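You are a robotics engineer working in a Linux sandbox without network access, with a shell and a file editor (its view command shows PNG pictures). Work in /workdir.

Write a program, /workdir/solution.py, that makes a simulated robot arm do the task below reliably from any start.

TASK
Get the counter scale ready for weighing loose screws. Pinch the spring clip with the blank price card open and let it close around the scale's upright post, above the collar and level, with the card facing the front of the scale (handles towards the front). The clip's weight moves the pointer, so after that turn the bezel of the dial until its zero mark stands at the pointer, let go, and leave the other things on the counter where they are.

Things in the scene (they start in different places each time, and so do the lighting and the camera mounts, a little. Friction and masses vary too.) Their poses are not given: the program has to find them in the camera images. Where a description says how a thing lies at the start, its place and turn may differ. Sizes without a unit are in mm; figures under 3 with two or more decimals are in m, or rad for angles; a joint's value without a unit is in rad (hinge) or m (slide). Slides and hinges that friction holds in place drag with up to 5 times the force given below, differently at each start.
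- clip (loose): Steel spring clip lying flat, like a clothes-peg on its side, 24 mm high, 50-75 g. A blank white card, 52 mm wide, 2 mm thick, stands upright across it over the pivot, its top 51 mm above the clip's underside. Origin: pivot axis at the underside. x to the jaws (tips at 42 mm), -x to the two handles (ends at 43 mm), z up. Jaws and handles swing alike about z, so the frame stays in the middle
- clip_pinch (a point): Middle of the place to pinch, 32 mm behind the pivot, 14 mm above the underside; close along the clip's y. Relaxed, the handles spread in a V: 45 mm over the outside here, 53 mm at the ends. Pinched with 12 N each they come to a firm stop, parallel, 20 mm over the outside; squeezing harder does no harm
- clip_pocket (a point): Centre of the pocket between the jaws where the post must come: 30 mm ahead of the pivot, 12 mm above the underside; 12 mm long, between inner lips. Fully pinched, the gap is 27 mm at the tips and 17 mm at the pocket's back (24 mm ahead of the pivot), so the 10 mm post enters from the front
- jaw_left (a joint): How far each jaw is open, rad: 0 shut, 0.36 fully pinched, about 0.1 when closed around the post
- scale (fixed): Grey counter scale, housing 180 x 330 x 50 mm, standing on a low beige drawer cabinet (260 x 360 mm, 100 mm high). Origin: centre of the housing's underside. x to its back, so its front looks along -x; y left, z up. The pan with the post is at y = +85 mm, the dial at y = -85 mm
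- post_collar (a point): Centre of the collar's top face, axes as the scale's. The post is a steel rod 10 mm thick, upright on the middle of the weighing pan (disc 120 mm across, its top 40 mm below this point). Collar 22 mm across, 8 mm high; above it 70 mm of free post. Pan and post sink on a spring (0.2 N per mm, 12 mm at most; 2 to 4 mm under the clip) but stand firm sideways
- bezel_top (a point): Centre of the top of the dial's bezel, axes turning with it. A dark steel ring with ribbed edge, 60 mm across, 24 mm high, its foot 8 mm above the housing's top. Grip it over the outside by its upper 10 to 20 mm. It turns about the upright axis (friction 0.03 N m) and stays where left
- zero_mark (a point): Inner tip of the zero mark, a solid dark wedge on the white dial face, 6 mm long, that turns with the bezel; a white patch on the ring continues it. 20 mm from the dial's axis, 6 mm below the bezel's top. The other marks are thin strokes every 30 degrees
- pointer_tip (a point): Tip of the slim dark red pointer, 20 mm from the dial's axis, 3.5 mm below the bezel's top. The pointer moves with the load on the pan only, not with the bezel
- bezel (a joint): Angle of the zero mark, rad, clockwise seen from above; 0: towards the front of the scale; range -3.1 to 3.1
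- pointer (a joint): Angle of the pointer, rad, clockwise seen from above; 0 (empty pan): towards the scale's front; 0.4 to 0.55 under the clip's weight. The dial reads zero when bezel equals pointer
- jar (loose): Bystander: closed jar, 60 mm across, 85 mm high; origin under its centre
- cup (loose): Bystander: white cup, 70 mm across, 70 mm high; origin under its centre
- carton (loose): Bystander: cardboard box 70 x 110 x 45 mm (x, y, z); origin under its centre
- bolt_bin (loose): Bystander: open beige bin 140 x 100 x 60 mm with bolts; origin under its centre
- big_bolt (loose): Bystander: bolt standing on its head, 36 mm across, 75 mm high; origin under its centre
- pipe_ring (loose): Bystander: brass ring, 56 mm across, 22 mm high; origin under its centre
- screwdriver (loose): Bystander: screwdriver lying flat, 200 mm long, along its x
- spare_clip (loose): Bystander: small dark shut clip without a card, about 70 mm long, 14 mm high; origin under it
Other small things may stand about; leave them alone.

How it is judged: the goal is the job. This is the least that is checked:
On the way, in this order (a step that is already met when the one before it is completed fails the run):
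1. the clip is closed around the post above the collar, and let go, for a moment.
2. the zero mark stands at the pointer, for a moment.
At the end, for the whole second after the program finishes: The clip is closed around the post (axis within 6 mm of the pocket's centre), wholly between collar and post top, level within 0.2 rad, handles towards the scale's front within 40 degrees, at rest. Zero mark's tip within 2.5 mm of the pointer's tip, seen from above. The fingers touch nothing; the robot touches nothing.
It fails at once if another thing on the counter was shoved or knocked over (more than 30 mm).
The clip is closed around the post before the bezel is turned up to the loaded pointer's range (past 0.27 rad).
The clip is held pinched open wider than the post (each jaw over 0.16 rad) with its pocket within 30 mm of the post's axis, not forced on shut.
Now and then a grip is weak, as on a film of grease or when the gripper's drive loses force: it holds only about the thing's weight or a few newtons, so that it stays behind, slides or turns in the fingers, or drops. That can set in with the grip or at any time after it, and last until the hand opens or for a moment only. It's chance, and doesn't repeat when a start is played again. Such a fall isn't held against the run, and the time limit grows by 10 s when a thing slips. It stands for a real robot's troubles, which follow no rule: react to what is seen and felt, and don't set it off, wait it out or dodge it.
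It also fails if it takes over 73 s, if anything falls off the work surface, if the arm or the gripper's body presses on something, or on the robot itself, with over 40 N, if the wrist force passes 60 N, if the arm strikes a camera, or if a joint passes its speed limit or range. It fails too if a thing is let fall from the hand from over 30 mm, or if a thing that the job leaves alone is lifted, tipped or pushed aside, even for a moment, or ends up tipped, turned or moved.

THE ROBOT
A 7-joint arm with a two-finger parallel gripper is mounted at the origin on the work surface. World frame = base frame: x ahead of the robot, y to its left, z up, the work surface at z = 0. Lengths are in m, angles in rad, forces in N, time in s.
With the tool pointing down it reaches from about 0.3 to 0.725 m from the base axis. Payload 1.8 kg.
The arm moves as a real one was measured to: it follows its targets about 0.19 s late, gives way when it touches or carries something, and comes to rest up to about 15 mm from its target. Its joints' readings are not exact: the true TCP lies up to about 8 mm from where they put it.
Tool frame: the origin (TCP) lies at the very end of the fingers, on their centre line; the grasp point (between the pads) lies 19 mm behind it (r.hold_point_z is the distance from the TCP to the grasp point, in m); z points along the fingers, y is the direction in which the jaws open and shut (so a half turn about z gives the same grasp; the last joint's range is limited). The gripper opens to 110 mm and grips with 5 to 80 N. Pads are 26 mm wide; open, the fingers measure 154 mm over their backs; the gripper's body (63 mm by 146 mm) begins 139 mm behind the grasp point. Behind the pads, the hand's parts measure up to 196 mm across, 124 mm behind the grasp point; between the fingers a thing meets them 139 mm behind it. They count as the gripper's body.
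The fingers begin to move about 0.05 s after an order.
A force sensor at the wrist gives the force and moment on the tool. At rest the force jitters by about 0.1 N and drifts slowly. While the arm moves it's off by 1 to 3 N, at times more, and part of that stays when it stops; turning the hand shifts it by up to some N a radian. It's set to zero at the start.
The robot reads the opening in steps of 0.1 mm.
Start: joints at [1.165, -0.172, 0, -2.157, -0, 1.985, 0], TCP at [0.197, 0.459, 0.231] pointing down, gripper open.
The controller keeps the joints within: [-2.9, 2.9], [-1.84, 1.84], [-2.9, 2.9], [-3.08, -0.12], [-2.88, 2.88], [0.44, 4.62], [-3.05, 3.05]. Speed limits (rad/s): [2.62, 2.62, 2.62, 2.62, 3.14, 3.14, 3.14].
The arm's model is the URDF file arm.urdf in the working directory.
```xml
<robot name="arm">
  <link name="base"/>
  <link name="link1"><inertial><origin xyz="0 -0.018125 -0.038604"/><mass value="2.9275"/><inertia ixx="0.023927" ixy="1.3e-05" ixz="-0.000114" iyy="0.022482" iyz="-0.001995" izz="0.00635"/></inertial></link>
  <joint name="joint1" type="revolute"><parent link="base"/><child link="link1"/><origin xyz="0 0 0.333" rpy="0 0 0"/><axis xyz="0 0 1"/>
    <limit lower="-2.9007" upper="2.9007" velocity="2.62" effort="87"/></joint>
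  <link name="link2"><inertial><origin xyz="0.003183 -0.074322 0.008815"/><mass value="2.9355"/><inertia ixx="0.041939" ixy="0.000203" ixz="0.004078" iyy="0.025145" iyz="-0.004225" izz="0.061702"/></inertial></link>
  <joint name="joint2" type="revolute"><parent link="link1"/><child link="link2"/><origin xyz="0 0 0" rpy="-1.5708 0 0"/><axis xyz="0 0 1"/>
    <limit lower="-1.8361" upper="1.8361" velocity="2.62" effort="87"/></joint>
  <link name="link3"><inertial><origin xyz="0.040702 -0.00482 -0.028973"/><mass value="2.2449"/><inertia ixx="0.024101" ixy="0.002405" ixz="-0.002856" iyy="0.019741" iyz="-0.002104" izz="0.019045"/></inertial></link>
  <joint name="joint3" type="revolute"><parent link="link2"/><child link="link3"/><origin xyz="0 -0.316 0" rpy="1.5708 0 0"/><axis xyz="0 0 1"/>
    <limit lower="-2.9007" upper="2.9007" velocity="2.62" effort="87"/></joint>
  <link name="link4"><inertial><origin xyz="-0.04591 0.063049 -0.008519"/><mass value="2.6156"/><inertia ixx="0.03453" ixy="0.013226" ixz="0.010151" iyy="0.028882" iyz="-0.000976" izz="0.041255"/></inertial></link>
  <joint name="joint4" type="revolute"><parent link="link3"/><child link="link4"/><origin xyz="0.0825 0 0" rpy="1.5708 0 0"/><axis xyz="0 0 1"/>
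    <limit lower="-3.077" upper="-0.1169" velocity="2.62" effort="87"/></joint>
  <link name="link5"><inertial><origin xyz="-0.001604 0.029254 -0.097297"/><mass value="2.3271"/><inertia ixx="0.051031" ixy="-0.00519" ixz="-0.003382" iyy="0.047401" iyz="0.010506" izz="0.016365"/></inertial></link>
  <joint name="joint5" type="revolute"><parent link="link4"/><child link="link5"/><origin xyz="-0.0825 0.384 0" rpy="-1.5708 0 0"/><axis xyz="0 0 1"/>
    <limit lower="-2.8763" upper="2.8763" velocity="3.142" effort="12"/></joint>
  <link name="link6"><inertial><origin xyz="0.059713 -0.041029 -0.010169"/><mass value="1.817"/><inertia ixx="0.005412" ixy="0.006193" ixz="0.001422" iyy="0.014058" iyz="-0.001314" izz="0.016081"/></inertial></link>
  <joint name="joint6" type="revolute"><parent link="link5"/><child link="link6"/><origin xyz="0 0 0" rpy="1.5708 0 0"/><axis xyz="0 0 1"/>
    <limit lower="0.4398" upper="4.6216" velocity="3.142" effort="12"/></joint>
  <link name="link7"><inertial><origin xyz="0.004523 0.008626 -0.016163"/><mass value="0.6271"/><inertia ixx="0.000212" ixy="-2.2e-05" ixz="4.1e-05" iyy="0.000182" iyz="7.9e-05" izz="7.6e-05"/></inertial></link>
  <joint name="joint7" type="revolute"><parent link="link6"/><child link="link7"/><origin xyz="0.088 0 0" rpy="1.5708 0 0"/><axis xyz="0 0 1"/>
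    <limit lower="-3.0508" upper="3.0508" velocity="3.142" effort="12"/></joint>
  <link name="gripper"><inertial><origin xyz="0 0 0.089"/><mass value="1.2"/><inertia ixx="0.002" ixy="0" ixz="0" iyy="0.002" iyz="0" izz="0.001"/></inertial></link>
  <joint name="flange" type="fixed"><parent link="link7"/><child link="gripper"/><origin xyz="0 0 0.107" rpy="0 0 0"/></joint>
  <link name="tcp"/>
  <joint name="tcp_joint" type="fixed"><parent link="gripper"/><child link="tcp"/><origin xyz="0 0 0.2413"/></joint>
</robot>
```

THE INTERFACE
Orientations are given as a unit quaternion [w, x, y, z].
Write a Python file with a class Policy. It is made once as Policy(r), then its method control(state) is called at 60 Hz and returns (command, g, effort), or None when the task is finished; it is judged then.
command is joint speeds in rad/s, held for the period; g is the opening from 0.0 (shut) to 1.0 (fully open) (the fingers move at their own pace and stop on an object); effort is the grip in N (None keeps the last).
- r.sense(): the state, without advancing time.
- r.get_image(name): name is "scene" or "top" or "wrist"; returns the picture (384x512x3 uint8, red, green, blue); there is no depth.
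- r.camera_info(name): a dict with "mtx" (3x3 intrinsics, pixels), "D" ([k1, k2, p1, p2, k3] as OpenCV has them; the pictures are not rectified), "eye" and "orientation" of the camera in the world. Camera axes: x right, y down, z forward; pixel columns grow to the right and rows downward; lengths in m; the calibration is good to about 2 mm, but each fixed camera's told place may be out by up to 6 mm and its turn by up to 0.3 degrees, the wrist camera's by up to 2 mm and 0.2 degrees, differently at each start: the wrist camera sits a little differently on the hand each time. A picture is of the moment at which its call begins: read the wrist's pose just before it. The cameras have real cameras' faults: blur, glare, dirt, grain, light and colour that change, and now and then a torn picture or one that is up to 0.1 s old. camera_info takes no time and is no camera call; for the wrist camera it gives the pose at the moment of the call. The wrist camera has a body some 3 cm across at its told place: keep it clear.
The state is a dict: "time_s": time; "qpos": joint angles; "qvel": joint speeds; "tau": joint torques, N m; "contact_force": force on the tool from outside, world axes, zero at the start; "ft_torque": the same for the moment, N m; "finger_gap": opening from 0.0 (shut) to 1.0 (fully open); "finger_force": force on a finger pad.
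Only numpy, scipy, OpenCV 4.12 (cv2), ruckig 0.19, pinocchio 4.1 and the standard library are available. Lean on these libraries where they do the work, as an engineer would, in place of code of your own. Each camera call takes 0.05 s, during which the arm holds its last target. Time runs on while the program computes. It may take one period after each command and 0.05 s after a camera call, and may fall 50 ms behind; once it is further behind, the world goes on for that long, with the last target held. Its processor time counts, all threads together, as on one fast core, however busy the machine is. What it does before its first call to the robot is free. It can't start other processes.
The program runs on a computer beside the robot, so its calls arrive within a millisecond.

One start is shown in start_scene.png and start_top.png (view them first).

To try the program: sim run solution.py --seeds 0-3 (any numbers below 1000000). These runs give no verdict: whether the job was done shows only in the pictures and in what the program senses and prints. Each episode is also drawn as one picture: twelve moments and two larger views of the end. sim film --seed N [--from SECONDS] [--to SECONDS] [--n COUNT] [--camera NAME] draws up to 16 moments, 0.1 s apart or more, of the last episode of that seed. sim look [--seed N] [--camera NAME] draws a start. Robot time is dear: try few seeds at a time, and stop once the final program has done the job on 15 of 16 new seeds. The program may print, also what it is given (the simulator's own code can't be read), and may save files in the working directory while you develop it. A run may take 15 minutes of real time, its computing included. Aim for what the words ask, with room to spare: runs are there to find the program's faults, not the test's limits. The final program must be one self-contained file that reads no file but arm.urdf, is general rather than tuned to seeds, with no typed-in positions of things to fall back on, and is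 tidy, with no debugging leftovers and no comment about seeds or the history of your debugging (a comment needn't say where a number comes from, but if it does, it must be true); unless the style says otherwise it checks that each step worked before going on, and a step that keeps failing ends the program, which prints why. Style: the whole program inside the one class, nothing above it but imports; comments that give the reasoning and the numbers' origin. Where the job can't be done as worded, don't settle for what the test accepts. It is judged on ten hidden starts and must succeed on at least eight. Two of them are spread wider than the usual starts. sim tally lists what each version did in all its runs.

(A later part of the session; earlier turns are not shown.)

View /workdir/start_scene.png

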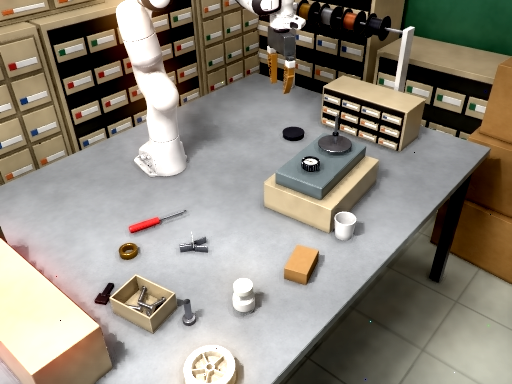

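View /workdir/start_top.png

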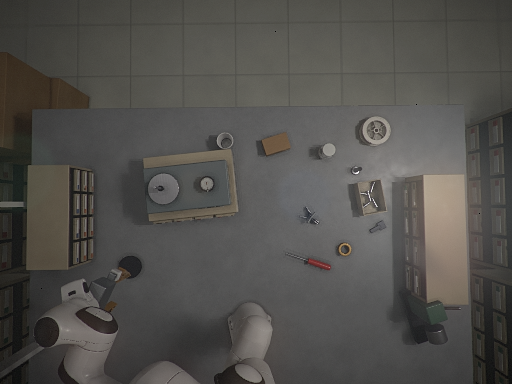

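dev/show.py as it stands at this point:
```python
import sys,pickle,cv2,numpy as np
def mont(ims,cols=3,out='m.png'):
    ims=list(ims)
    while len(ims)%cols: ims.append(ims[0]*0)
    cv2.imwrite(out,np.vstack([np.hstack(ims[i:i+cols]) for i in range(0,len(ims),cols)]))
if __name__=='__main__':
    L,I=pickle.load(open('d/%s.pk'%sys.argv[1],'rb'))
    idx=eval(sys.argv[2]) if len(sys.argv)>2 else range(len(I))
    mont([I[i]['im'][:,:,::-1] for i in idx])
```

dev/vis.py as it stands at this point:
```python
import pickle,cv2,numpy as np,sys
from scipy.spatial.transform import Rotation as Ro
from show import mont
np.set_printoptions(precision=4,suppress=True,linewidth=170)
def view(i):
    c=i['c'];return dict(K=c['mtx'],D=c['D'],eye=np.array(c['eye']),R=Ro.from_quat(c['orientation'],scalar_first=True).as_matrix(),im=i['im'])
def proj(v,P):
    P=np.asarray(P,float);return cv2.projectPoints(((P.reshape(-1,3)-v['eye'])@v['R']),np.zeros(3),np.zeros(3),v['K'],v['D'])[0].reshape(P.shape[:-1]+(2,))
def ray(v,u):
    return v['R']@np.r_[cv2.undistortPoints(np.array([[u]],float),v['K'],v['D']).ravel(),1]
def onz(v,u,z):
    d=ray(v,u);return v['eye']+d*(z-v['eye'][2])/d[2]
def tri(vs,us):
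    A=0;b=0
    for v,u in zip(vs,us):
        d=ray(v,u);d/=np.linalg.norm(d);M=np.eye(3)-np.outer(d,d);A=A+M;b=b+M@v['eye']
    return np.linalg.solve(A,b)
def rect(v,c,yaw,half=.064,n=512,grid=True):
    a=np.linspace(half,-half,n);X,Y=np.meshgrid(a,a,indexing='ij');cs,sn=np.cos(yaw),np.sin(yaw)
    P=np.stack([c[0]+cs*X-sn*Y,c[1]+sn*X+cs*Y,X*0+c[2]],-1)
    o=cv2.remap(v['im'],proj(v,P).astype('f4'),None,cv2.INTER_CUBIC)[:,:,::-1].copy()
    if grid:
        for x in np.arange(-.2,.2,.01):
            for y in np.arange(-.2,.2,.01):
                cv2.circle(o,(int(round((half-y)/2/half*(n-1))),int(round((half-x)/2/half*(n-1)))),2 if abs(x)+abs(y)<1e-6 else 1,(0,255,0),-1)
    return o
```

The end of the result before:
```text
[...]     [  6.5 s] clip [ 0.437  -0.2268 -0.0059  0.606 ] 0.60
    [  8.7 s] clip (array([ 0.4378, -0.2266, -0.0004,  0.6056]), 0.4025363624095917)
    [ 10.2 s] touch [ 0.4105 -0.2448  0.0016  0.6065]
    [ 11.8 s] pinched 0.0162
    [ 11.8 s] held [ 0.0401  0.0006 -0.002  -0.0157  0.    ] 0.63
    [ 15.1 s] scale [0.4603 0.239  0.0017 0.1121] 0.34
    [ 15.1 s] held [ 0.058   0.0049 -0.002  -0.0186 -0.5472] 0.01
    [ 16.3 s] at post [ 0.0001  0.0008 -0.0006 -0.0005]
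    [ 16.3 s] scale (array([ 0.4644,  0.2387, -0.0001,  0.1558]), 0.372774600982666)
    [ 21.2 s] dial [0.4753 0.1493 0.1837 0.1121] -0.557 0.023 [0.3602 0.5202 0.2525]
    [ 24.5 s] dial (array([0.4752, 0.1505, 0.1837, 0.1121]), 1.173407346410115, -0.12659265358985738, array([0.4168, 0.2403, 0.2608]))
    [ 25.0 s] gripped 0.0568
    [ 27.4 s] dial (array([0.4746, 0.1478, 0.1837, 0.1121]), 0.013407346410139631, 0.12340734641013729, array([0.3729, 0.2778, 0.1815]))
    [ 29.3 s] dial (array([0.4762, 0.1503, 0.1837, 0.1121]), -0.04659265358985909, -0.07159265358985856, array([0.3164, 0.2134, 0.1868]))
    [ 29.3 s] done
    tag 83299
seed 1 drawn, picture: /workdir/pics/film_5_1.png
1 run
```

```bash
cd /workdir; python dev/show.py 83299 'range(1,13)'
```

View /workdir/m.png

View /workdir/pics/film_5_1.png

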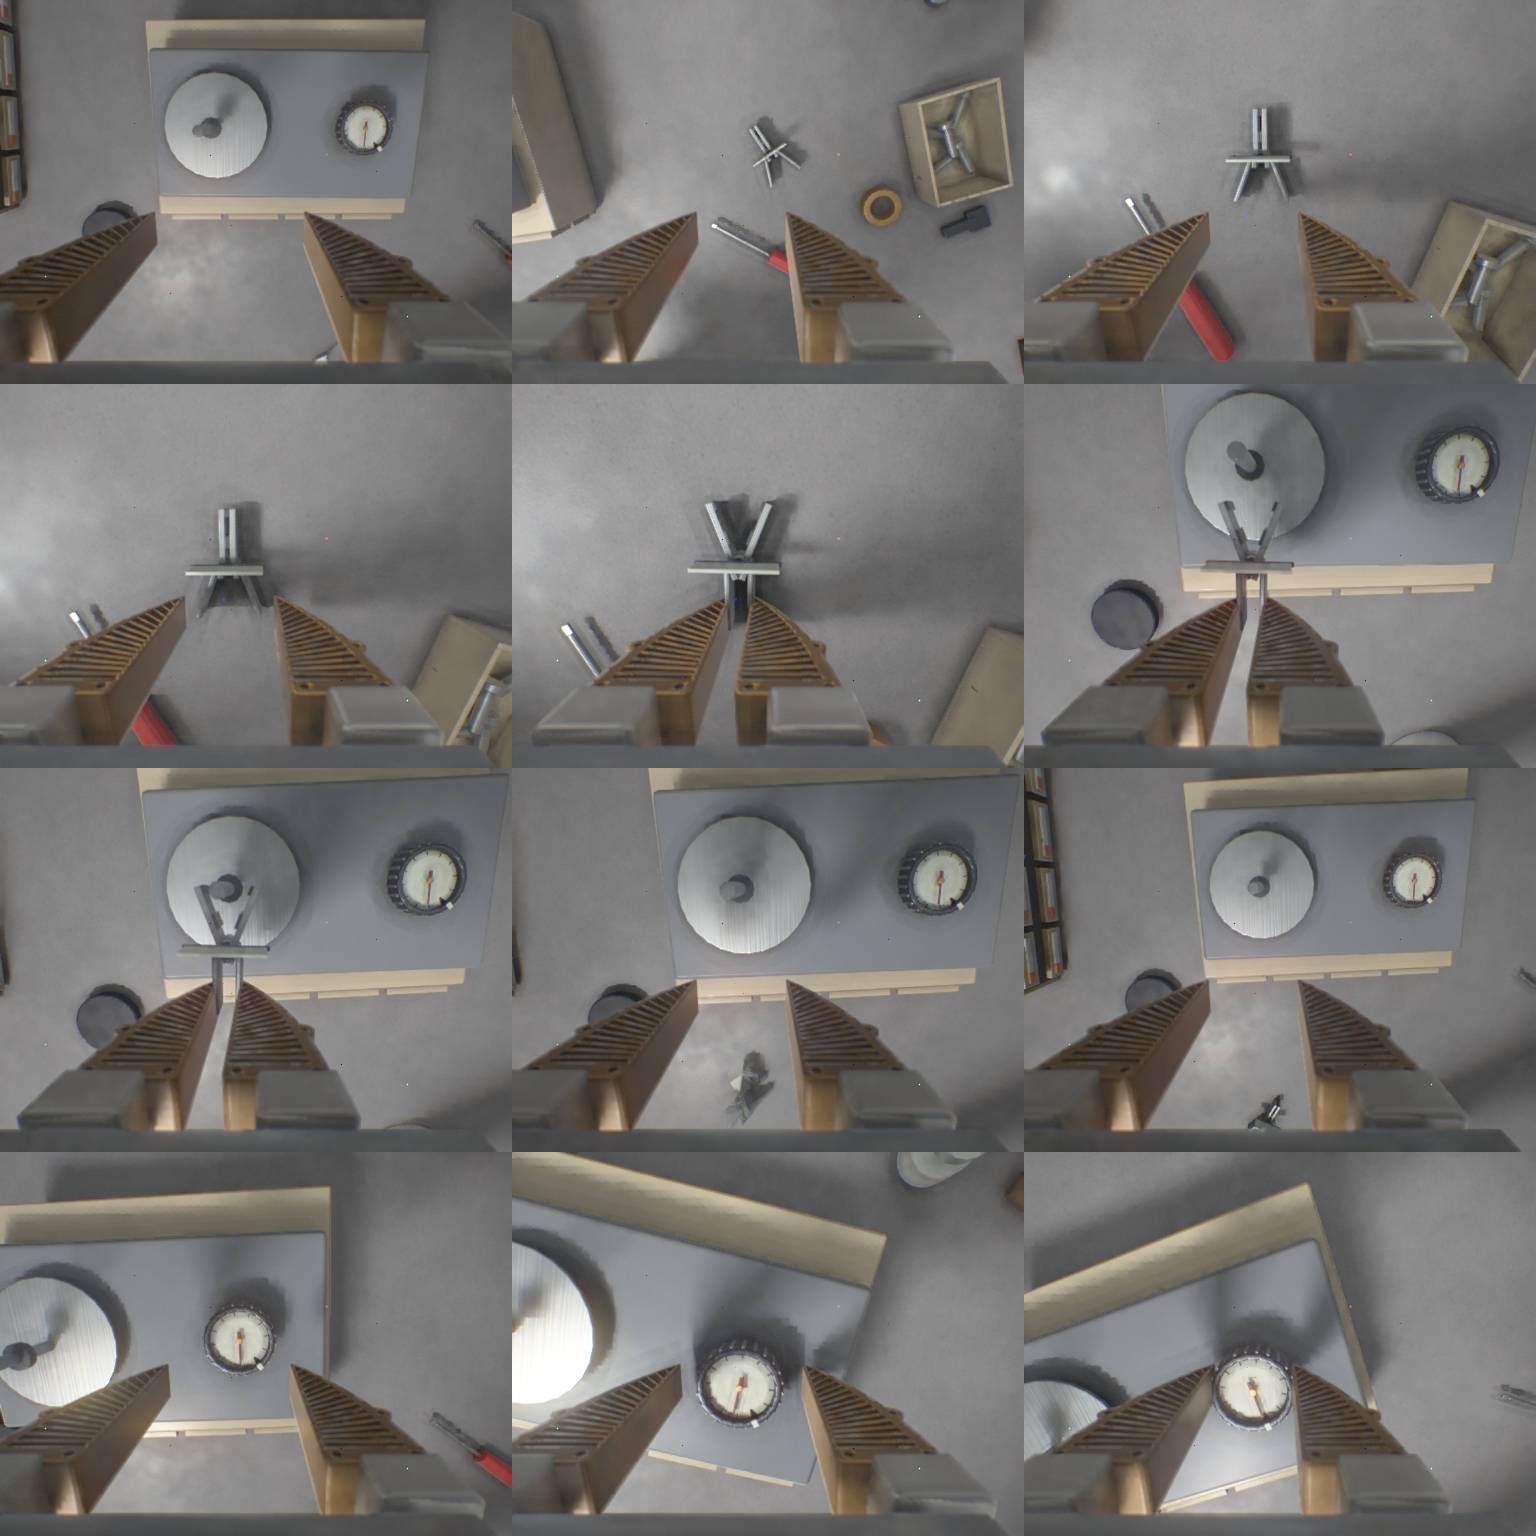

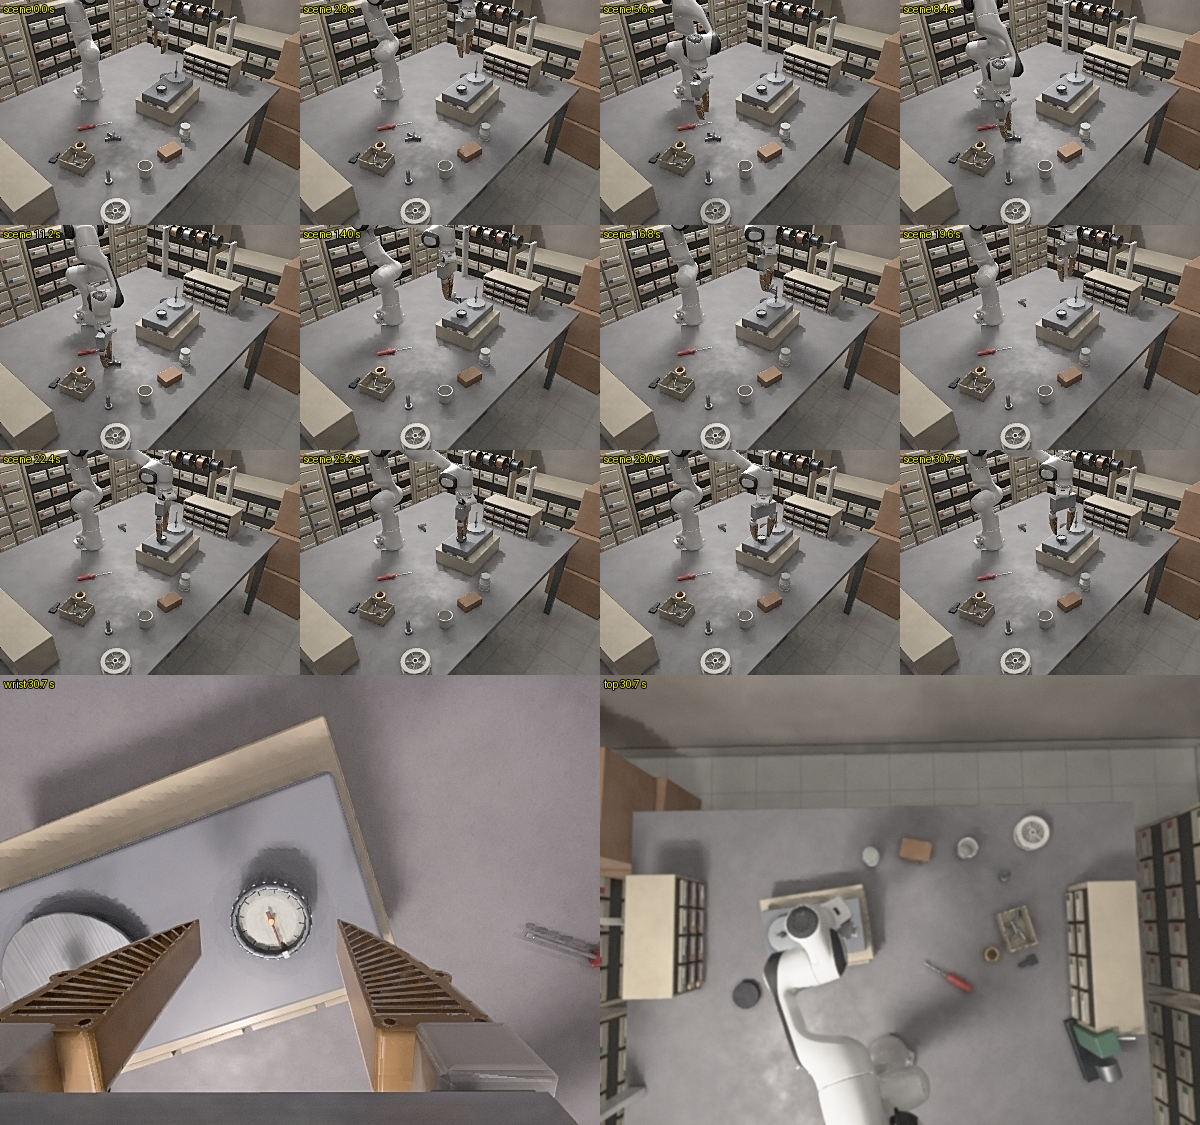

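```bash
cd /workdir/dev; python -c "
from vis import *
L,I=pickle.load(open('../d/83299.pk','rb'));V=[view(i) for i in I]
def hv(k):
    v=dict(V[k]);H=I[k]['T']@np.diag([1,-1,-1,1.]);v['eye']=H[:3,:3].T@(v['eye']-H[:3,3]);v['R']=H[:3,:3].T@v['R'];return v
mont([rect(V[3],[.4378,-.2266,.024],.606),rect(hv(5),[.04,0,.021],0),rect(hv(6),[.04,0,.021],0),rect(V[1],[.464,.237,.15],.165,.19),rect(V[8],[.450,.321,.168],.165,.07),rect(V[10],[.4762,.1503,.182],.165,.04),rect(V[11],[.4762,.1503,.182],.165,.04),rect(V[12],[.4762,.1503,.182],.165,.04),rect(V[13],[.4762,.1503,.182],.165,.04)],out='../m.png')
for r in L[::9]:
  if 6<r[0]<19: print(round(r[0],2),((r[22:26]-r[26:30])*1e3).round(1),r[24].round(4),r[30:33].round(1),r[33:36].round(3),r[36:].round(4))
"
```

View /workdir/m.png

```text
6.08 [ 6.8 -3.2  0.1  0.7] 0.0851 [-0.7 -1.7  0.9] [-0.081 -0.067 -0.004] [0.0659 0.    ]
6.22 [ 5.3 -2.9  5.4 -0.2] 0.0904 [-1.6  0.2  0.9] [0.027 0.037 0.004] [0.0659 0.    ]
6.38 [ 0.6  0.1  2.2 -0.2] 0.0872 [-1.7 -0.3 -0.4] [-0.014 -0.003  0.004] [0.0659 0.    ]
6.68 [ 0.3  0.3  1.1 -0.2] 0.0859 [-1.4 -0.6  0.1] [-0.016 -0.019 -0.001] [0.0659 0.    ]
6.82 [-1.1 -1.6 11.3 -0.8] 0.086 [-1.3 -0.6  0.3] [-0.027 -0.035 -0.004] [0.0659 0.    ]
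6.98 [-7.1 -4.5 30.9 -2.1] 0.081 [-2.  -0.4  1.5] [-0.026  0.029  0.003] [0.0659 0.    ]
7.12 [-9.9 -4.1 27.   1.5] 0.062 [-2.3  0.4  0.9] [-0.021  0.055 -0.008] [0.0659 0.    ]
7.28 [-1.6 -3.9 10.1  5.8] 0.0443 [-1.3 -1.1 -1.8] [0.006 0.006 0.013] [0.0659 0.    ]
7.42 [ 7.1 -5.3  7.   6.3] 0.0411 [-0.4 -1.   0.8] [-0.063 -0.139 -0.011] [0.0659 0.    ]
7.58 [-1.   0.3  0.1  3.9] 0.0342 [-2.3 -0.5 -0.5] [0.06  0.145 0.001] [0.0659 0.    ]
7.72 [-2.2  1.1 -2.   3. ] 0.0321 [-2.2 -0.3 -0.8] [ 0.076  0.148 -0.006] [0.0659 0.    ]
7.88 [ 6.6 -4.2  4.6  2.6] 0.0387 [-0.  -1.3  1.6] [-0.144 -0.205 -0.   ] [0.0659 0.    ]
8.02 [ 1.4 -1.1  0.8  2. ] 0.0349 [-1.7  0.2  0. ] [ 0.004  0.023 -0.012] [0.0659 0.    ]
8.18 [-2.7  1.3 -2.2  1.9] 0.0319 [-2.3 -0.1 -0.5] [0.061 0.168 0.002] [0.0659 0.    ]
8.32 [ 3.4 -2.3  2.3  1.4] 0.0364 [-1.2 -0.7  0.7] [-0.065 -0.092  0.005] [0.0659 0.    ]
8.48 [ 1.4 -1.1  0.8  1.3] 0.0349 [-1.2 -0.5 -0.2] [-0.006  0.003  0.001] [0.0659 0.    ]
8.62 [-2.5  1.3 -2.1  1.1] 0.032 [-1.5 -0.3 -0.4] [-0.023 -0.01   0.003] [0.0659 0.    ]
8.93 [ 3.1 -2.   2.2  1. ] 0.0361 [-1.8 -0.5 -0. ] [ 0.     0.022 -0.002] [0.0659 0.    ]
9.07 [ 0.6 -0.4  9.   1. ] 0.0343 [-1.4 -0.8  0.2] [-0.023 -0.014  0.002] [0.0659 0.    ]
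9.22 [-4.9  2.9 17.1  0.9] 0.0279 [-1.5 -0.1  0.2] [ 0.05   0.103 -0.003] [0.0659 0.    ]
9.38 [-1.2  0.7 13.7  0.8] 0.0198 [-1.7 -1.2  0.1] [-0.026 -0.026  0.004] [0.0659 0.    ]
9.52 [ 0.6 -0.4  5.7  0.8] 0.0118 [-1.7 -0.5 -0.6] [ 0.001  0.012 -0.008] [0.0659 0.    ]
9.68 [ 0.3 -0.1  2.2  0.7] 0.0083 [-1.2 -0.5 -0.2] [ 0.     0.015 -0.002] [0.0659 0.    ]
9.82 [-0.2  0.2  1.9  0.7] 0.0073 [-1.5 -0.5  0.1] [-0.003  0.012  0.004] [0.0659 0.    ]
9.98 [-0.4  0.4  4.5  0.6] 0.0069 [-1.6 -0.5  0.1] [ 0.004  0.027 -0.006] [0.0659 0.    ]
10.12 [-0.2  0.3  5.2  0.6] 0.0046 [-1.3 -0.5  0.5] [-0.007  0.003 -0.01 ] [0.0659 0.    ]
10.28 [-0.   0.2  4.7  0.2] 0.0013 [-4.3  1.2  9.5] [ 0.42   0.851 -0.026] [0.0659 5.3321]
10.42 [ 0.1  0.   0.2 -0.6] 0.0015 [-4.2  1.2  8.1] [ 0.372  0.851 -0.032] [0.0659 3.9162]
10.58 [ 0.6 -0.3 -3.5 -0.8] 0.002 [-3.   0.3  2.3] [ 0.211  0.487 -0.022] [0.0659 1.2362]
10.72 [ 0.9 -0.3 -3.2 -0.4] 0.0024 [-1.4 -0.6  0. ] [-0.01   0.004 -0.007] [0.0659 0.0221]
10.88 [ 0.9 -0.2 -3.2 -0.2] 0.0024 [-1.3 -0.6  0.1] [-0.023  0.007 -0.008] [0.0659 0.0259]
11.02 [ 0.9 -0.2 -3.2 -0.2] 0.0024 [-1.3 -0.5  0. ] [-0.012  0.008  0.004] [0.0659 0.0271]
11.18 [ 1.  -0.2 -3.  -0.2] 0.0026 [-1.4 -0.6 -0. ] [-0.007  0.012 -0.013] [0.0659 0.    ]
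11.32 [ 0.7 -0.1 -2.1 -0.2] 0.0035 [-1.4 -0.4 -0.1] [0.004 0.022 0.005] [0.0659 0.    ]
11.48 [ 0.7 -0.1 -0.9 -0.2] 0.0047 [-1.4 -0.7 -0.1] [ 0.012  0.014 -0.006] [0.0659 0.    ]
11.62 [ 0.8 -0.2 -0.4 -0.2] 0.0052 [-1.5 -0.4  0.6] [ 0.065  0.069 -0.008] [0.0274 7.8378]
11.78 [ 0.8 -0.2 -0.4 -0.2] 0.0052 [-1.2 -0.5  0.3] [ 0.027 -0.044  0.001] [ 0.0162 39.9231]
12.08 [ 0.8 -0.1 -4.9 -0.2] 0.0052 [-1.2 -0.6  0.1] [-0.013 -0.076 -0.011] [ 0.0162 39.9236]
12.22 [ -0.3   0.5 -29.8  -0.3] 0.0072 [-2.1  0.1 -1.4] [0.025 0.111 0.003] [ 0.0162 39.9225]
12.38 [  2.9  -1.5 -65.7  -0.5] 0.0246 [-1.6 -1.1 -3.1] [-0.03   0.033  0.001] [ 0.0162 39.9224]
12.52 [  6.5  -3.8 -87.4  -0.6] 0.0679 [-1.7 -0.7 -1.8] [-0.062 -0.015  0.012] [ 0.0162 39.9225]
12.68 [  7.8  -4.5 -71.6  -0.6] 0.1347 [-1.1 -0.5  1. ] [-0.075 -0.04  -0.012] [ 0.0162 39.9225]
12.82 [  9.1  -8.  -27.8  15.6] 0.2029 [-1.4 -0.8  2.3] [-0.037 -0.002 -0.001] [ 0.0162 39.9226]
12.98 [  9.4 -30.7  10.   52.9] 0.2437 [-0.4 -1.9  5.6] [-0.24  -0.126 -0.007] [ 0.0162 39.9225]
13.12 [  5.6 -64.2  10.2  65.2] 0.2434 [-1.8 -1.6  0.7] [-0.319  0.079 -0.008] [ 0.0162 39.9226]
13.28 [  9.4 -89.1   1.2  69.5] 0.2338 [-0.7 -1.9 -1.3] [-0.31   0.003  0.007] [ 0.0162 39.9224]
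13.42 [ 15.7 -92.2  -1.8  74.8] 0.2304 [-1.  -2.1 -1.8] [-0.106 -0.112 -0.01 ] [ 0.0162 39.9225]
13.58 [ 17.4 -87.8  -0.8  78.9] 0.2309 [-1.5 -0.5  0.2] [ 0.077 -0.087  0.002] [ 0.0162 39.9224]
13.72 [ 13.1 -85.6  -0.5  77.5] 0.2307 [-2.  -0.8 -1.4] [ 0.062  0.02  -0.013] [ 0.0162 39.9221]
13.88 [ 10.3 -70.2   2.   74.4] 0.2327 [-1.5 -0.3 -0.7] [ 0.11   0.039 -0.006] [ 0.0162 39.9221]
14.02 [  9.8 -44.5   7.1  47.7] 0.2376 [-2.9  1.1 -0.6] [0.309 0.007 0.002] [ 0.0162 39.9222]
14.18 [  6.2 -45.7   7.2  13.4] 0.2376 [-2.3  0.4  0.7] [ 0.092  0.109 -0.01 ] [ 0.0162 39.9223]
14.32 [  7.5 -61.9   7.   -0.5] 0.2372 [-3.  -1.3 -0.2] [-0.175  0.008 -0.016] [ 0.0162 39.9223]
14.48 [  7.5 -52.2   8.5  -1.5] 0.2385 [-3.3  1.1 -0.8] [ 0.013 -0.025 -0.017] [ 0.0162 39.9224]
14.62 [  2.6 -20.6   7.4   2.7] 0.2372 [-2.7  1.9 -0. ] [ 0.244  0.066 -0.013] [ 0.0162 39.9224]
14.78 [-2.  -1.2  3.8  0.4] 0.2336 [-2.8  1.2 -1.1] [ 0.232  0.1   -0.009] [ 0.0162 39.9224]
14.92 [-0.6  1.1  1.9 -3.2] 0.2317 [-2.5 -0.2 -0.2] [ 0.074 -0.054 -0.006] [ 0.0162 39.9223]
15.08 [ 0.1 -0.5 -0.2 -6.8] 0.2296 [-2.6 -0.4 -0.6] [ 0.008  0.013 -0.009] [ 0.0162 39.9224]
15.38 [-2.5 -1.3 -1.3 -4.6] 0.2292 [-2.7 -0.5 -0.9] [ 0.028  0.006 -0.01 ] [ 0.0162 39.9224]
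15.52 [-10.1  -2.   -1.8   4.4] 0.2305 [-3.4 -0.  -0.7] [ 0.035  0.064 -0.011] [ 0.0162 39.9224]
15.68 [-13.1  -2.6  -0.7   9.4] 0.2335 [-3.4 -0.1 -0.7] [ 0.032  0.022 -0.021] [ 0.0162 39.9224]
15.82 [-12.1  -3.6  -0.5   8.3] 0.2352 [-2.9 -0.2 -0.9] [ 0.018  0.025 -0.008] [ 0.0162 39.9224]
15.98 [-4.6 -3.   0.3 -0.7] 0.236 [-2.5 -0.7 -0.3] [ 0.007 -0.043 -0.017] [ 0.0162 39.9224]
16.12 [-0.6 -1.3 -0.1 -3. ] 0.2356 [-2.7 -0.6 -0.8] [ 0.024 -0.038 -0.026] [ 0.0162 39.9223]
16.27 [ 0.1  0.8 -0.6 -0.5] 0.2351 [-2.7  0.2 -0.7] [ 0.076 -0.015 -0.009] [ 0.0162 39.9223]
16.58 [-0.7  0.5 -0.8  0.1] 0.2349 [-2.8 -0.3 -0.6] [ 0.038 -0.003 -0.013] [0.0216 8.5464]
16.73 [-0.3  0.4 -0.5 -0.3] 0.2352 [-3.   0.6 -0.5] [0.31  0.018 0.046] [0.0334 5.1976]
16.88 [ 0.   0.7 -0.   0.9] 0.2357 [-3.1 -0.3 -0.1] [ 0.038  0.018 -0.015] [0.0453 0.    ]
17.02 [ 0.1  0.4 -0.   0.1] 0.2357 [-2.8 -0.3  0.2] [ 0.033 -0.042 -0.019] [0.0575 0.    ]
17.18 [ 0.2  0.3 -0.  -0.2] 0.2357 [-3.  -0.3 -0. ] [ 0.041 -0.003 -0.021] [0.0655 0.    ]
17.32 [ 0.2  0.3 -0.  -0.2] 0.2357 [-2.9 -0.2  0. ] [ 0.059 -0.019 -0.012] [0.0659 0.    ]
17.62 [ 0.2  0.3 -6.2 -0.2] 0.2357 [-3.  -0.3  0. ] [ 0.049 -0.009 -0.008] [0.0659 0.    ]
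17.77 [  0.8   0.8 -28.5  -0.2] 0.2411 [-3.1 -0.4 -1.5] [ 0.055 -0.023 -0.022] [0.0659 0.    ]
17.92 [  1.2   1.1 -39.2  -0.2] 0.2637 [-2.2  0.4 -1.3] [ 0.053 -0.026 -0.009] [0.0659 0.    ]
18.08 [  0.5   0.5 -18.   -0.2] 0.2994 [-1.9  0.7  1.4] [ 0.04  -0.007 -0.011] [0.0659 0.    ]
18.23 [-0.4 -0.2  7.3 -0.2] 0.3253 [-3.3 -0.6  2.9] [ 0.004  0.032 -0.016] [0.0659 0.    ]
18.38 [-1.5 -1.2  5.3 -0.2] 0.3233 [-2.4 -0.6  1.3] [ 0.063 -0.064 -0.017] [0.0659 0.    ]
18.52 [-4.  -3.2 -7.8 -0.3] 0.3102 [-3.3 -0.3 -1.4] [ 0.02   0.023 -0.006] [0.0659 0.    ]
18.68 [ 1.   0.9 -5.  -0.2] 0.313 [-2.2 -0.6 -0.3] [ 0.113 -0.121 -0.021] [0.0659 0.    ]
18.82 [ 2.1  1.8  1.1 -0.2] 0.3191 [-2.8 -0.4  0.8] [ 0.029 -0.011 -0.013] [0.0659 0.    ]
18.98 [ 0.5  0.5 -0.9 -0.2] 0.3171 [-2.7  0.1 -0.1] [ 0.057 -0.039 -0.013] [0.0659 0.    ]
```

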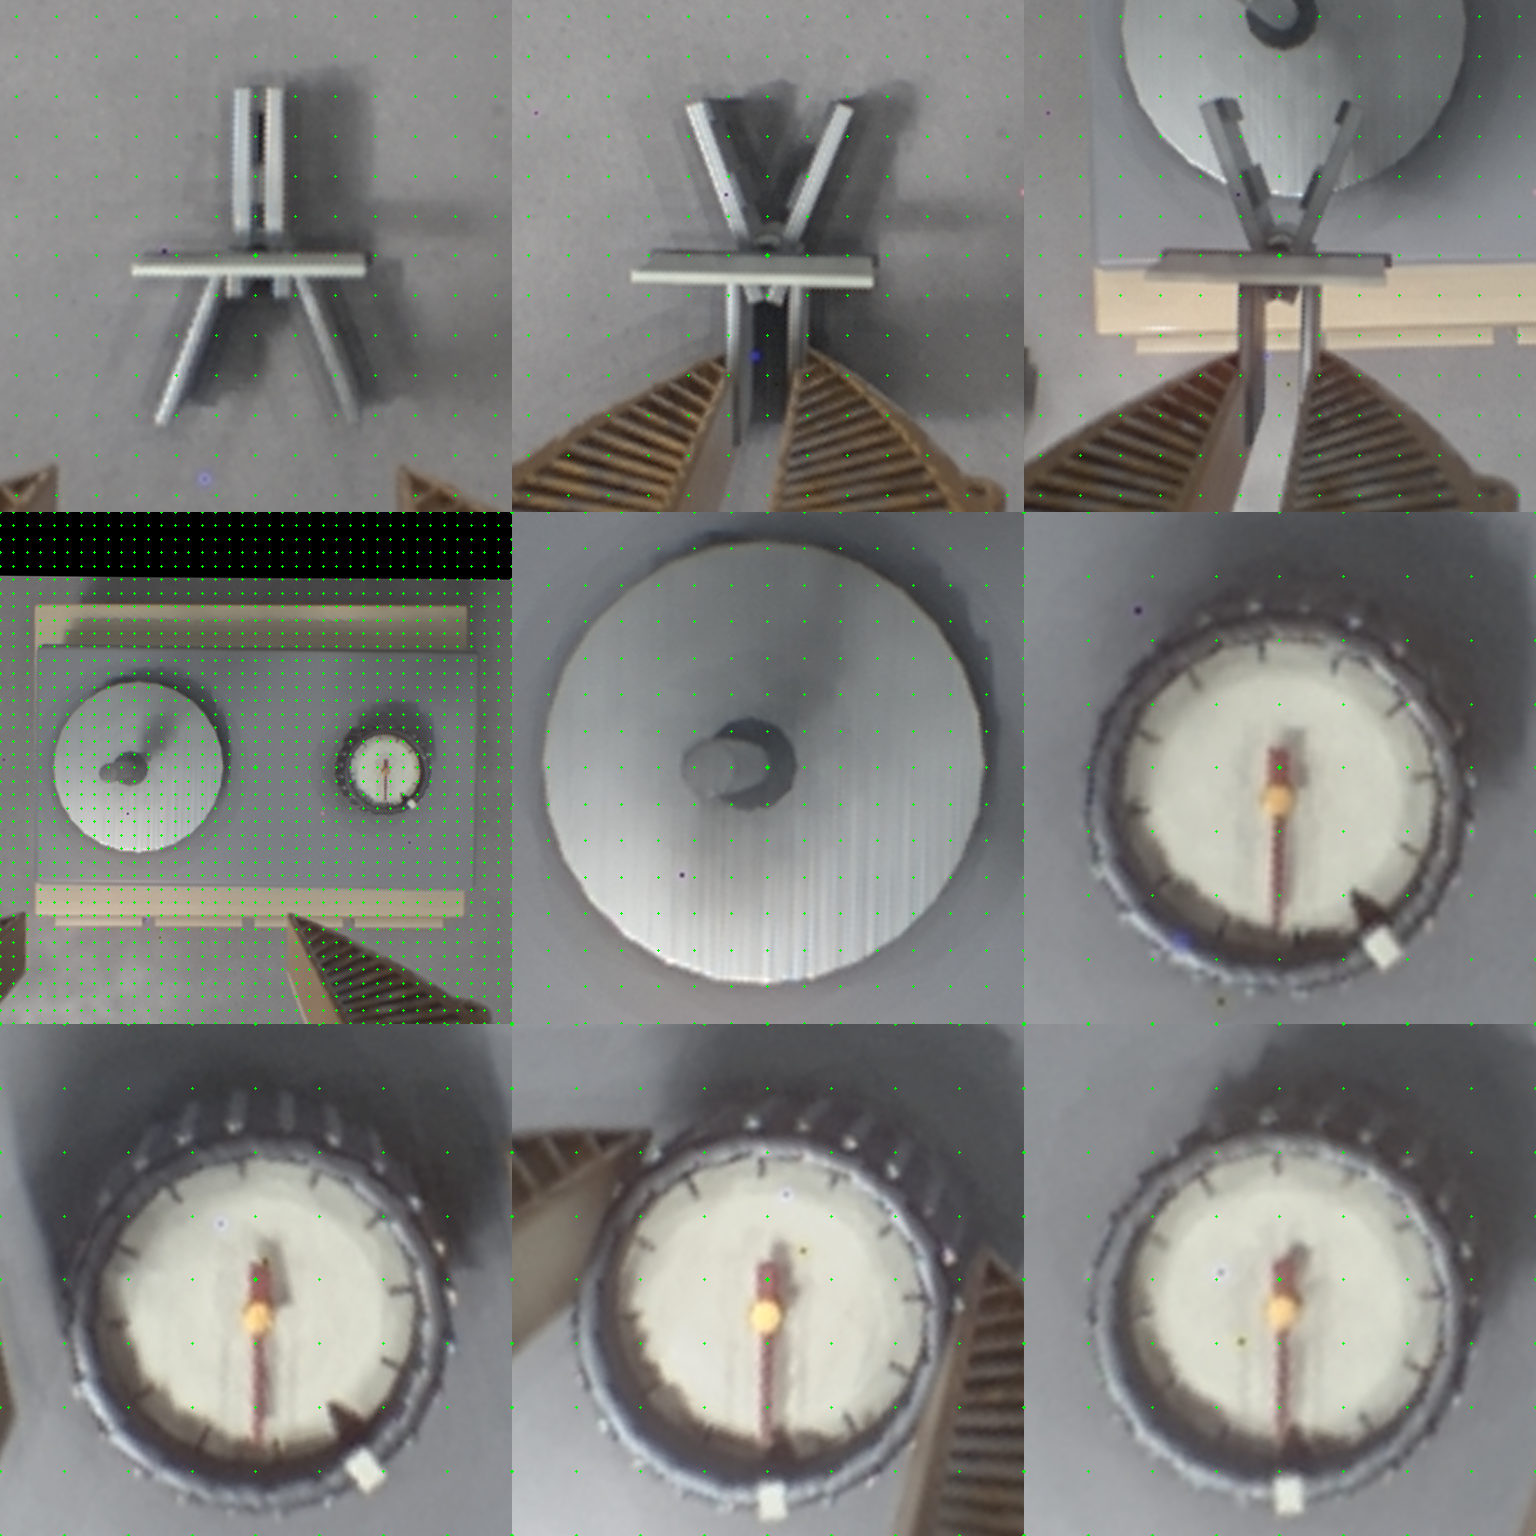

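```bash
cd /workdir/dev; python -c "
from vis import *
L,I=pickle.load(open('../d/83299.pk','rb'))
for r in L[::3]:
  if 7.3<r[0]<8.6 or 15.3<r[0]<16.8 or 21<r[0]<24.5: print(round(r[0],2),((r[8:15]-r[15:22])*1e3).round(1),((r[1:8]-r[8:15])*1e3).round(0))
"
```

```text
7.32 [ -6.5 -18.4   0.8  -2.7  -0.    1.7 -12.1] [ 13.  17.  -5.  16.  -1. -12.  23.]
7.38 [ -4.2 -11.4   0.8   3.1   0.    6.   -9.9] [ 10.  11.  -5.  -9.  -1. -28.  22.]
7.42 [-2.6 -7.3  0.8  7.5 -0.   6.1 -8.1] [  9.   7.  -5. -20.  -1. -29.  21.]
7.48 [-1.7 -4.9  0.8  7.7  0.   3.7 -6.6] [  7.   4.  -5. -22.  -1. -23.  20.]
7.52 [-1.3 -2.7  0.8  5.3  0.  -2.2 -5.3] [  7.  -1.  -5. -18.  -1.   3.  19.]
7.58 [-1.3 -0.3  0.8  1.  -0.  -4.9 -4.4] [ 7. -8. -6. -4. -1. 14. 18.]
7.62 [-1.3  1.7  0.7 -2.9  0.  -4.9 -3.8] [  7. -15.  -6.  13.  -1.  14.  17.]
7.68 [-1.3  2.7  0.8 -3.8 -0.  -4.8 -3.5] [  7. -18.  -6.  17.  -1.  15.  17.]
7.72 [-1.3  2.4  0.8 -1.8  0.  -1.7 -3.5] [  7. -18.  -6.  10.  -1.   4.  17.]
7.78 [-1.3  2.1  0.7  3.4  0.   1.3 -3.5] [  8. -17.  -6. -12.  -1. -11.  17.]
7.82 [-1.3  1.5  0.8  9.5 -0.   1.6 -3.3] [  8. -16.  -6. -26.  -1. -12.  18.]
7.88 [-1.3  0.7  0.8 12.4  0.   1.6 -3.1] [  8. -13.  -6. -31.  -1. -13.  17.]
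7.92 [-1.3  0.5  0.8 11.1 -0.   1.5 -2.8] [  8. -13.  -6. -31.  -1. -12.  17.]
7.98 [-1.3  0.5  0.8  7.3  0.   1.5 -2.6] [  8. -13.  -7. -27.  -1. -13.  17.]
8.02 [-1.3  0.5  0.8  2.3 -0.   1.5 -2.5] [  9. -13.  -7. -14.  -1. -13.  17.]
8.07 [-1.3  0.5  0.8 -2.5 -0.   1.5 -2.5] [  9. -13.  -7.   7.  -1. -13.  17.]
8.12 [-1.3  0.5  0.7 -5.6 -0.   1.5 -2.5] [  9. -13.  -7.  17.  -1. -13.  18.]
8.18 [-1.3  0.5  0.8 -5.5  0.   1.5 -2.4] [  9. -13.  -7.  17.  -1. -13.  18.]
8.22 [-1.3  0.5  0.8 -2.5  0.   1.5 -2.2] [  9. -13.  -7.   9.  -1. -14.  17.]
8.28 [-1.3  0.5  0.8  2.  -0.   1.5 -2. ] [ 10. -13.  -7. -11.  -1. -14.  17.]
8.32 [-1.3  0.5  0.8  6.2  0.   1.5 -1.9] [ 10. -13.  -7. -24.  -1. -14.  17.]
8.38 [-1.3  0.5  0.8  7.7  0.   1.5 -1.8] [ 10. -13.  -7. -28.  -1. -14.  17.]
8.43 [-1.3  0.5  0.8  6.   0.   1.4 -1.8] [ 10. -13.  -8. -26.  -1. -14.  17.]
8.48 [-1.3  0.5  0.8  2.4  0.   1.3 -1.8] [ 10. -13.  -8. -16.  -1. -14.  18.]
8.52 [-1.3  0.5  0.7 -1.7 -0.   1.3 -1.8] [ 11. -14.  -8.   2.  -1. -14.  18.]
8.57 [-1.3  0.5  0.7 -4.8 -0.   1.4 -1.7] [ 11. -14.  -8.  13.  -1. -15.  18.]
15.32 [ 6.7  0.2 -8.7 -1.4  0.1 -1.   5.3] [-10. -10.   8.   3.  -1.  -5. -13.]
15.38 [ 9.3 -5.  -8.7 -7.6  0.1  0.   5.5] [-13.   4.   9.  21.  -1. -10. -14.]
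15.42 [ 12.8 -12.1  -8.7 -16.    0.    1.5   5.7] [-18.  14.  11.  30.  -1. -17. -16.]
15.48 [ 16.2 -19.4  -8.7 -24.1   0.1   3.1   5.9] [-22.  21.  12.  38.  -1. -24. -17.]
15.52 [ 18.8 -26.5  -8.7 -30.9   0.1   4.7   6.1] [-26.  28.  13.  45.  -1. -29. -18.]
15.58 [ 20.6 -32.7  -8.7 -36.6   0.1   6.4   5.8] [-28.  34.  15.  51.  -1. -33. -18.]
15.62 [ 21.5 -37.8  -8.7 -41.3   0.    8.1   5. ] [-30.  39.  16.  56.  -1. -36. -17.]
15.68 [ 21.7 -41.6  -8.7 -45.    0.1   9.8   3.9] [-31.  43.  17.  59.  -1. -39. -15.]
15.72 [ 21.2 -44.2  -8.4 -47.9   0.   10.7   2.7] [-32.  46.  18.  62.  -1. -40. -12.]
15.78 [ 19.9 -44.7  -7.8 -48.6   0.   10.7   1.9] [-31.  46.  19.  63.  -1. -41. -10.]
15.82 [ 16.9 -41.3  -7.1 -44.7   0.    9.6   1.7] [-29.  43.  19.  59.  -1. -40. -10.]
15.88 [ 12.8 -34.7  -6.2 -37.    0.    7.8   1.7] [-25.  37.  19.  51.  -1. -38. -10.]
15.92 [  8.7 -27.5  -5.2 -28.8   0.    6.    1.7] [-22.  31.  19.  44.  -1. -35. -10.]
15.98 [  5.3 -20.9  -4.4 -21.4   0.1   4.6   1.7] [-18.  26.  18.  38.  -2. -32. -10.]
16.02 [  2.8 -15.1  -3.6 -15.5   0.    3.8   1.6] [-15.  21.  18.  34.  -1. -30. -10.]
16.08 [  1.3 -10.3  -2.8 -11.    0.    3.8   1.6] [-12.  18.  17.  31.  -1. -30. -10.]
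16.12 [ 0.5 -6.5 -2.  -7.6  0.   3.8  1.6] [-11.  14.  16.  27.  -1. -31. -11.]
16.18 [ 0.5 -3.4 -1.3 -4.9  0.   3.8  1.5] [-11.   8.  15.  22.  -2. -31. -11.]
16.23 [ 0.5 -1.2 -0.3 -2.9  0.   3.8  1.6] [-11.   2.  13.  17.  -2. -32. -11.]
16.27 [ 0.5  0.2  0.6 -1.6  0.   3.8  1.5] [-11.  -3.  11.  12.  -2. -32. -11.]
16.48 [ 0.4  0.6  1.4 -1.2  0.   1.2  1.5] [-11.  -4.  10.  11.  -2. -22. -12.]
16.52 [ 0.4  0.6  1.4 -1.2  0.   1.   1.6] [-11.  -4.  10.  11.  -2. -21. -12.]
16.58 [ 0.3  0.6  1.4 -1.2  0.   1.   1.6] [-11.  -4.   9.  11.  -2. -21. -12.]
16.62 [ 0.1  0.6  1.4 -1.1  0.1  1.   1.5] [-11.  -4.   9.  11.  -2. -22. -12.]
16.68 [-0.2  0.6  1.4 -0.9  0.   1.   1.5] [-10.  -5.   9.  10.  -2. -22. -12.]
16.73 [-0.3  0.6  1.4 -0.6  0.   1.   1.4] [-10.  -5.   9.   8.  -2. -22. -12.]
16.77 [-0.3  0.6  1.5 -0.1  0.   1.   0.8] [-10.  -5.   8.   6.  -2. -22. -10.]
21.02 [ -2.8 -11.2   2.8  -0.7   0.    0.5  -4.9] [ 10.  -2.  -8. -13.  -2.  -1.  19.]
21.08 [ -2.8 -10.7   2.3  -1.3   0.1   0.5  -4.2] [ 11.  -2.  -8. -10.  -2.  -1.  18.]
21.12 [ -2.8 -10.    2.1  -2.1   0.1   0.5  -3.7] [11. -1. -8. -7. -2. -1. 18.]
21.18 [-2.8 -9.1  2.1 -2.6  0.1  0.5 -3.5] [11. -1. -8. -4. -2. -2. 18.]
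21.38 [-2.7 -6.6  2.1 -2.7  0.1  0.4 -3. ] [12. -3. -8. -4. -2. -1. 17.]
21.42 [-1.7 -9.   2.1 -3.3  0.1 -1.4  0.7] [11.  2. -9. -1. -2.  8.  5.]
21.48 [  0.  -15.7   2.1  -5.7   0.   -5.7  11.4] [  8.  10.  -9.   6.  -2.  23. -16.]
21.52 [  2.1 -23.9   2.1  -9.3   0.1 -10.3  32.4] [  5.  19.  -9.  12.  -2.  30. -37.]
21.58 [  4.2 -32.1   2.1 -13.    0.  -13.5  64.1] [  2.  27. -10.  17.  -2.  34. -69.]
21.62 [  6.2 -39.6   2.  -16.7   0.  -12.8  99.2] [  -0.   35.  -10.   21.   -2.   32. -104.]
21.68 [  8.2 -45.7   1.5 -19.5   0.  -10.9 130.8] [  -3.   41.   -9.   25.   -2.   29. -136.]
21.72 [ 10.2 -50.4   0.6 -21.5   0.   -9.6 154.3] [  -5.   45.   -8.   27.   -2.   26. -159.]
21.78 [ 12.2 -53.6  -0.9 -22.8   0.   -9.3 166.7] [  -7.   49.   -5.   30.   -2.   24. -172.]
21.82 [ 13.9 -55.6  -2.4 -23.7   0.   -9.6 166.3] [ -10.   51.   -2.   31.   -2.   23. -171.]
21.88 [ 14.9 -56.5  -3.3 -24.1   0.  -10.2 152.1] [ -12.   52.   -0.   33.   -2.   22. -157.]
21.92 [ 15.  -55.7  -3.6 -23.5   0.  -10.6 127.1] [ -13.   51.    1.   33.   -2.   22. -132.]
21.98 [ 14.  -50.4  -3.6 -20.3   0.   -9.2  97.7] [ -13.   46.    1.   31.   -2.   19. -103.]
22.02 [ 12.2 -41.8  -3.6 -15.7   0.   -5.9  70.4] [-12.  37.   2.  27.  -2.  12. -75.]
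22.08 [ 10.  -33.2  -3.6 -11.    0.   -2.9  49.6] [-11.  30.   2.  23.  -2.   2. -55.]
22.12 [  8.  -25.3  -3.6  -6.4   0.   -1.6  35.1] [ -9.  23.   3.  17.  -2.  -4. -42.]
22.18 [  6.4 -18.9  -3.6  -2.5   0.   -1.6  25.5] [ -8.  18.   3.   6.  -2.  -4. -33.]
22.22 [  5.1 -13.9  -3.6  -0.1   0.   -1.6  18.9] [ -8.  15.   4.  -4.  -2.  -4. -28.]
22.28 [  4.3 -10.2  -3.6   0.6   0.   -1.6  14.2] [ -7.  12.   4.  -7.  -2.  -4. -25.]
22.32 [ 3.9 -6.7 -3.6  0.6  0.  -1.6 10.8] [ -7.   9.   5.  -7.  -2.  -3. -23.]
22.38 [ 3.9 -2.9 -3.6  0.5  0.  -1.6  8.1] [ -8.   2.   6.  -7.  -2.  -3. -21.]
22.42 [ 3.9  0.8 -3.6  0.5  0.  -1.6  6. ] [ -8. -10.   6.  -7.  -2.  -3. -19.]
22.48 [ 3.9  3.8 -3.6  0.5  0.  -1.6  4.2] [ -9. -19.   7.  -7.  -2.  -3. -16.]
22.52 [ 3.9  5.2 -3.6  0.6  0.  -1.6  3. ] [-10. -23.   7.  -8.  -2.  -2. -13.]
22.58 [ 3.9  4.6 -3.6  1.3  0.  -2.6  2.6] [-10. -23.   8. -11.  -2.   2. -12.]
22.62 [ 3.8  2.2 -3.6  4.3  0.  -7.   2.5] [-11. -17.   8. -22.  -2.  15. -12.]
22.68 [  3.8  -2.4  -3.6  10.2   0.  -16.3   2.5] [-11.  -3.   9. -33.  -2.  27. -13.]
22.72 [  3.8  -7.6  -3.6  17.8   0.  -28.6   2.5] [-12.   8.   9. -41.  -2.  39. -13.]
22.78 [  3.7 -12.5  -3.6  24.5   0.  -41.6   2.5] [-12.  13.  10. -48.  -2.  52. -14.]
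22.82 [  3.5 -16.7  -3.6  27.7   0.  -52.9   2.5] [-12.  17.  10. -51.  -2.  64. -14.]
22.88 [  3.4 -18.3  -3.6  26.4   0.  -57.    2.5] [-13.  18.  11. -50.  -2.  68. -14.]
22.92 [  3.2 -16.4  -3.6  20.5   0.  -51.8   2.4] [-13.  16.  11. -44.  -2.  63. -14.]
22.98 [  3.1 -11.7  -3.6  12.2   0.  -41.    2.1] [-13.  11.  12. -35.  -2.  52. -14.]
23.02 [  3.1  -6.   -3.6   4.2   0.  -29.7   1.8] [-14.   3.  12. -21.  -2.  41. -13.]
23.08 [  3.   -0.3  -3.6  -1.9   0.  -20.7   1.6] [-14. -12.  13.   5.  -2.  33. -13.]
23.12 [  3.    4.4  -3.6  -5.2   0.  -14.3   1.6] [-14. -27.  14.  17.  -2.  28. -13.]
23.18 [ 2.9  6.9 -3.5 -5.2  0.  -6.7  1.6] [-15. -32.  14.  18.  -2.  20. -13.]
23.22 [ 2.7  6.4 -3.3 -2.2  0.   2.5  1.6] [-15. -32.  14.   9.  -2. -16. -13.]
23.28 [ 2.5  4.5 -3.   4.6  0.   7.1  1.5] [-15. -30.  14. -19.  -2. -30. -13.]
23.32 [ 2.2  1.6 -2.6 11.5  0.   7.1  1.4] [-15. -22.  14. -32.  -2. -31. -13.]
23.38 [ 1.8 -2.  -2.2 13.5  0.   4.4  1.3] [-14. -10.  14. -35.  -2. -26. -13.]
23.42 [ 1.6 -4.2 -1.9 12.1  0.  -2.7  1.2] [-14.  -4.  13. -35.  -2.   5. -13.]
23.48 [ 1.4 -4.3 -1.6  8.3  0.  -7.7  1.2] [-14.  -3.  13. -32.  -2.  20. -13.]
23.52 [ 1.2 -3.8 -1.4  2.2  0.  -7.9  1.2] [-14.  -3.  13. -17.  -2.  21. -13.]
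23.58 [ 1.1 -2.9 -1.2 -2.9  0.  -7.9  1.2] [-14.  -5.  13.   5.  -2.  22. -13.]
23.62 [ 1.  -1.9 -1.  -5.6  0.  -7.7  1.2] [-14.  -8.  13.  14.  -2.  23. -13.]
23.68 [ 1.  -1.3 -0.9 -5.5  0.  -4.6  1.1] [-14. -10.  13.  14.  -2.  17. -13.]
23.72 [ 0.9 -1.3 -0.8 -3.3  0.   1.   1. ] [-14.  -9.  13.   9.  -2.  -7. -13.]
23.78 [ 0.8 -1.3 -0.8  1.1  0.   3.9  0.9] [-14.  -9.  13. -10.  -2. -19. -13.]
23.82 [ 0.7 -1.3 -0.7  5.6  0.   3.9  0.9] [-14.  -9.  13. -26.  -2. -20. -13.]
23.88 [ 0.6 -1.3 -0.7  6.8  0.   3.9  0.8] [-14.  -9.  13. -29.  -2. -20. -13.]
23.92 [ 0.5 -1.2 -0.7  4.8  0.   1.7  0.8] [-14.  -9.  13. -26.  -2. -12. -13.]
23.98 [ 0.4 -1.2 -0.7  0.6  0.  -0.1  0.7] [-14.  -9.  13. -10.  -2.  -3. -13.]
24.02 [ 0.3 -1.2 -0.6 -4.4  0.  -0.2  0.7] [-14.  -9.  13.  10.  -2.  -3. -13.]
24.08 [ 0.3 -1.1 -0.5 -7.2  0.  -0.2  0.7] [-14.  -9.  13.  17.  -2.  -3. -13.]
24.12 [ 0.3 -1.1 -0.3 -6.5  0.  -0.2  0.7] [-14.  -8.  13.  17.  -2.  -3. -13.]
24.18 [ 0.3 -1.1 -0.2 -3.2  0.  -0.2  0.7] [-14.  -8.  12.   9.  -2.  -3. -13.]
24.22 [ 0.3 -1.1 -0.1  1.3  0.  -0.2  0.7] [-14.  -8.  12. -11.  -2.  -3. -13.]
24.28 [ 0.3 -1.1 -0.1  5.3  0.  -0.2  0.7] [-14.  -8.  12. -25.  -2.  -3. -13.]
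24.32 [ 0.2 -1.1 -0.1  6.7  0.  -0.2  0.6] [-14.  -8.  12. -29.  -2.  -3. -13.]
24.38 [ 0.1 -1.  -0.1  5.1  0.  -0.2  0.6] [-13.  -8.  12. -26.  -2.  -3. -13.]
24.42 [-0.  -1.  -0.1  1.6  0.  -0.2  0.4] [-13.  -8.  12. -15.  -2.  -3. -13.]
24.48 [-0.1 -1.  -0.1 -2.5  0.  -0.2  0.4] [-13.  -8.  12.   3.  -2.  -3. -13.]
```

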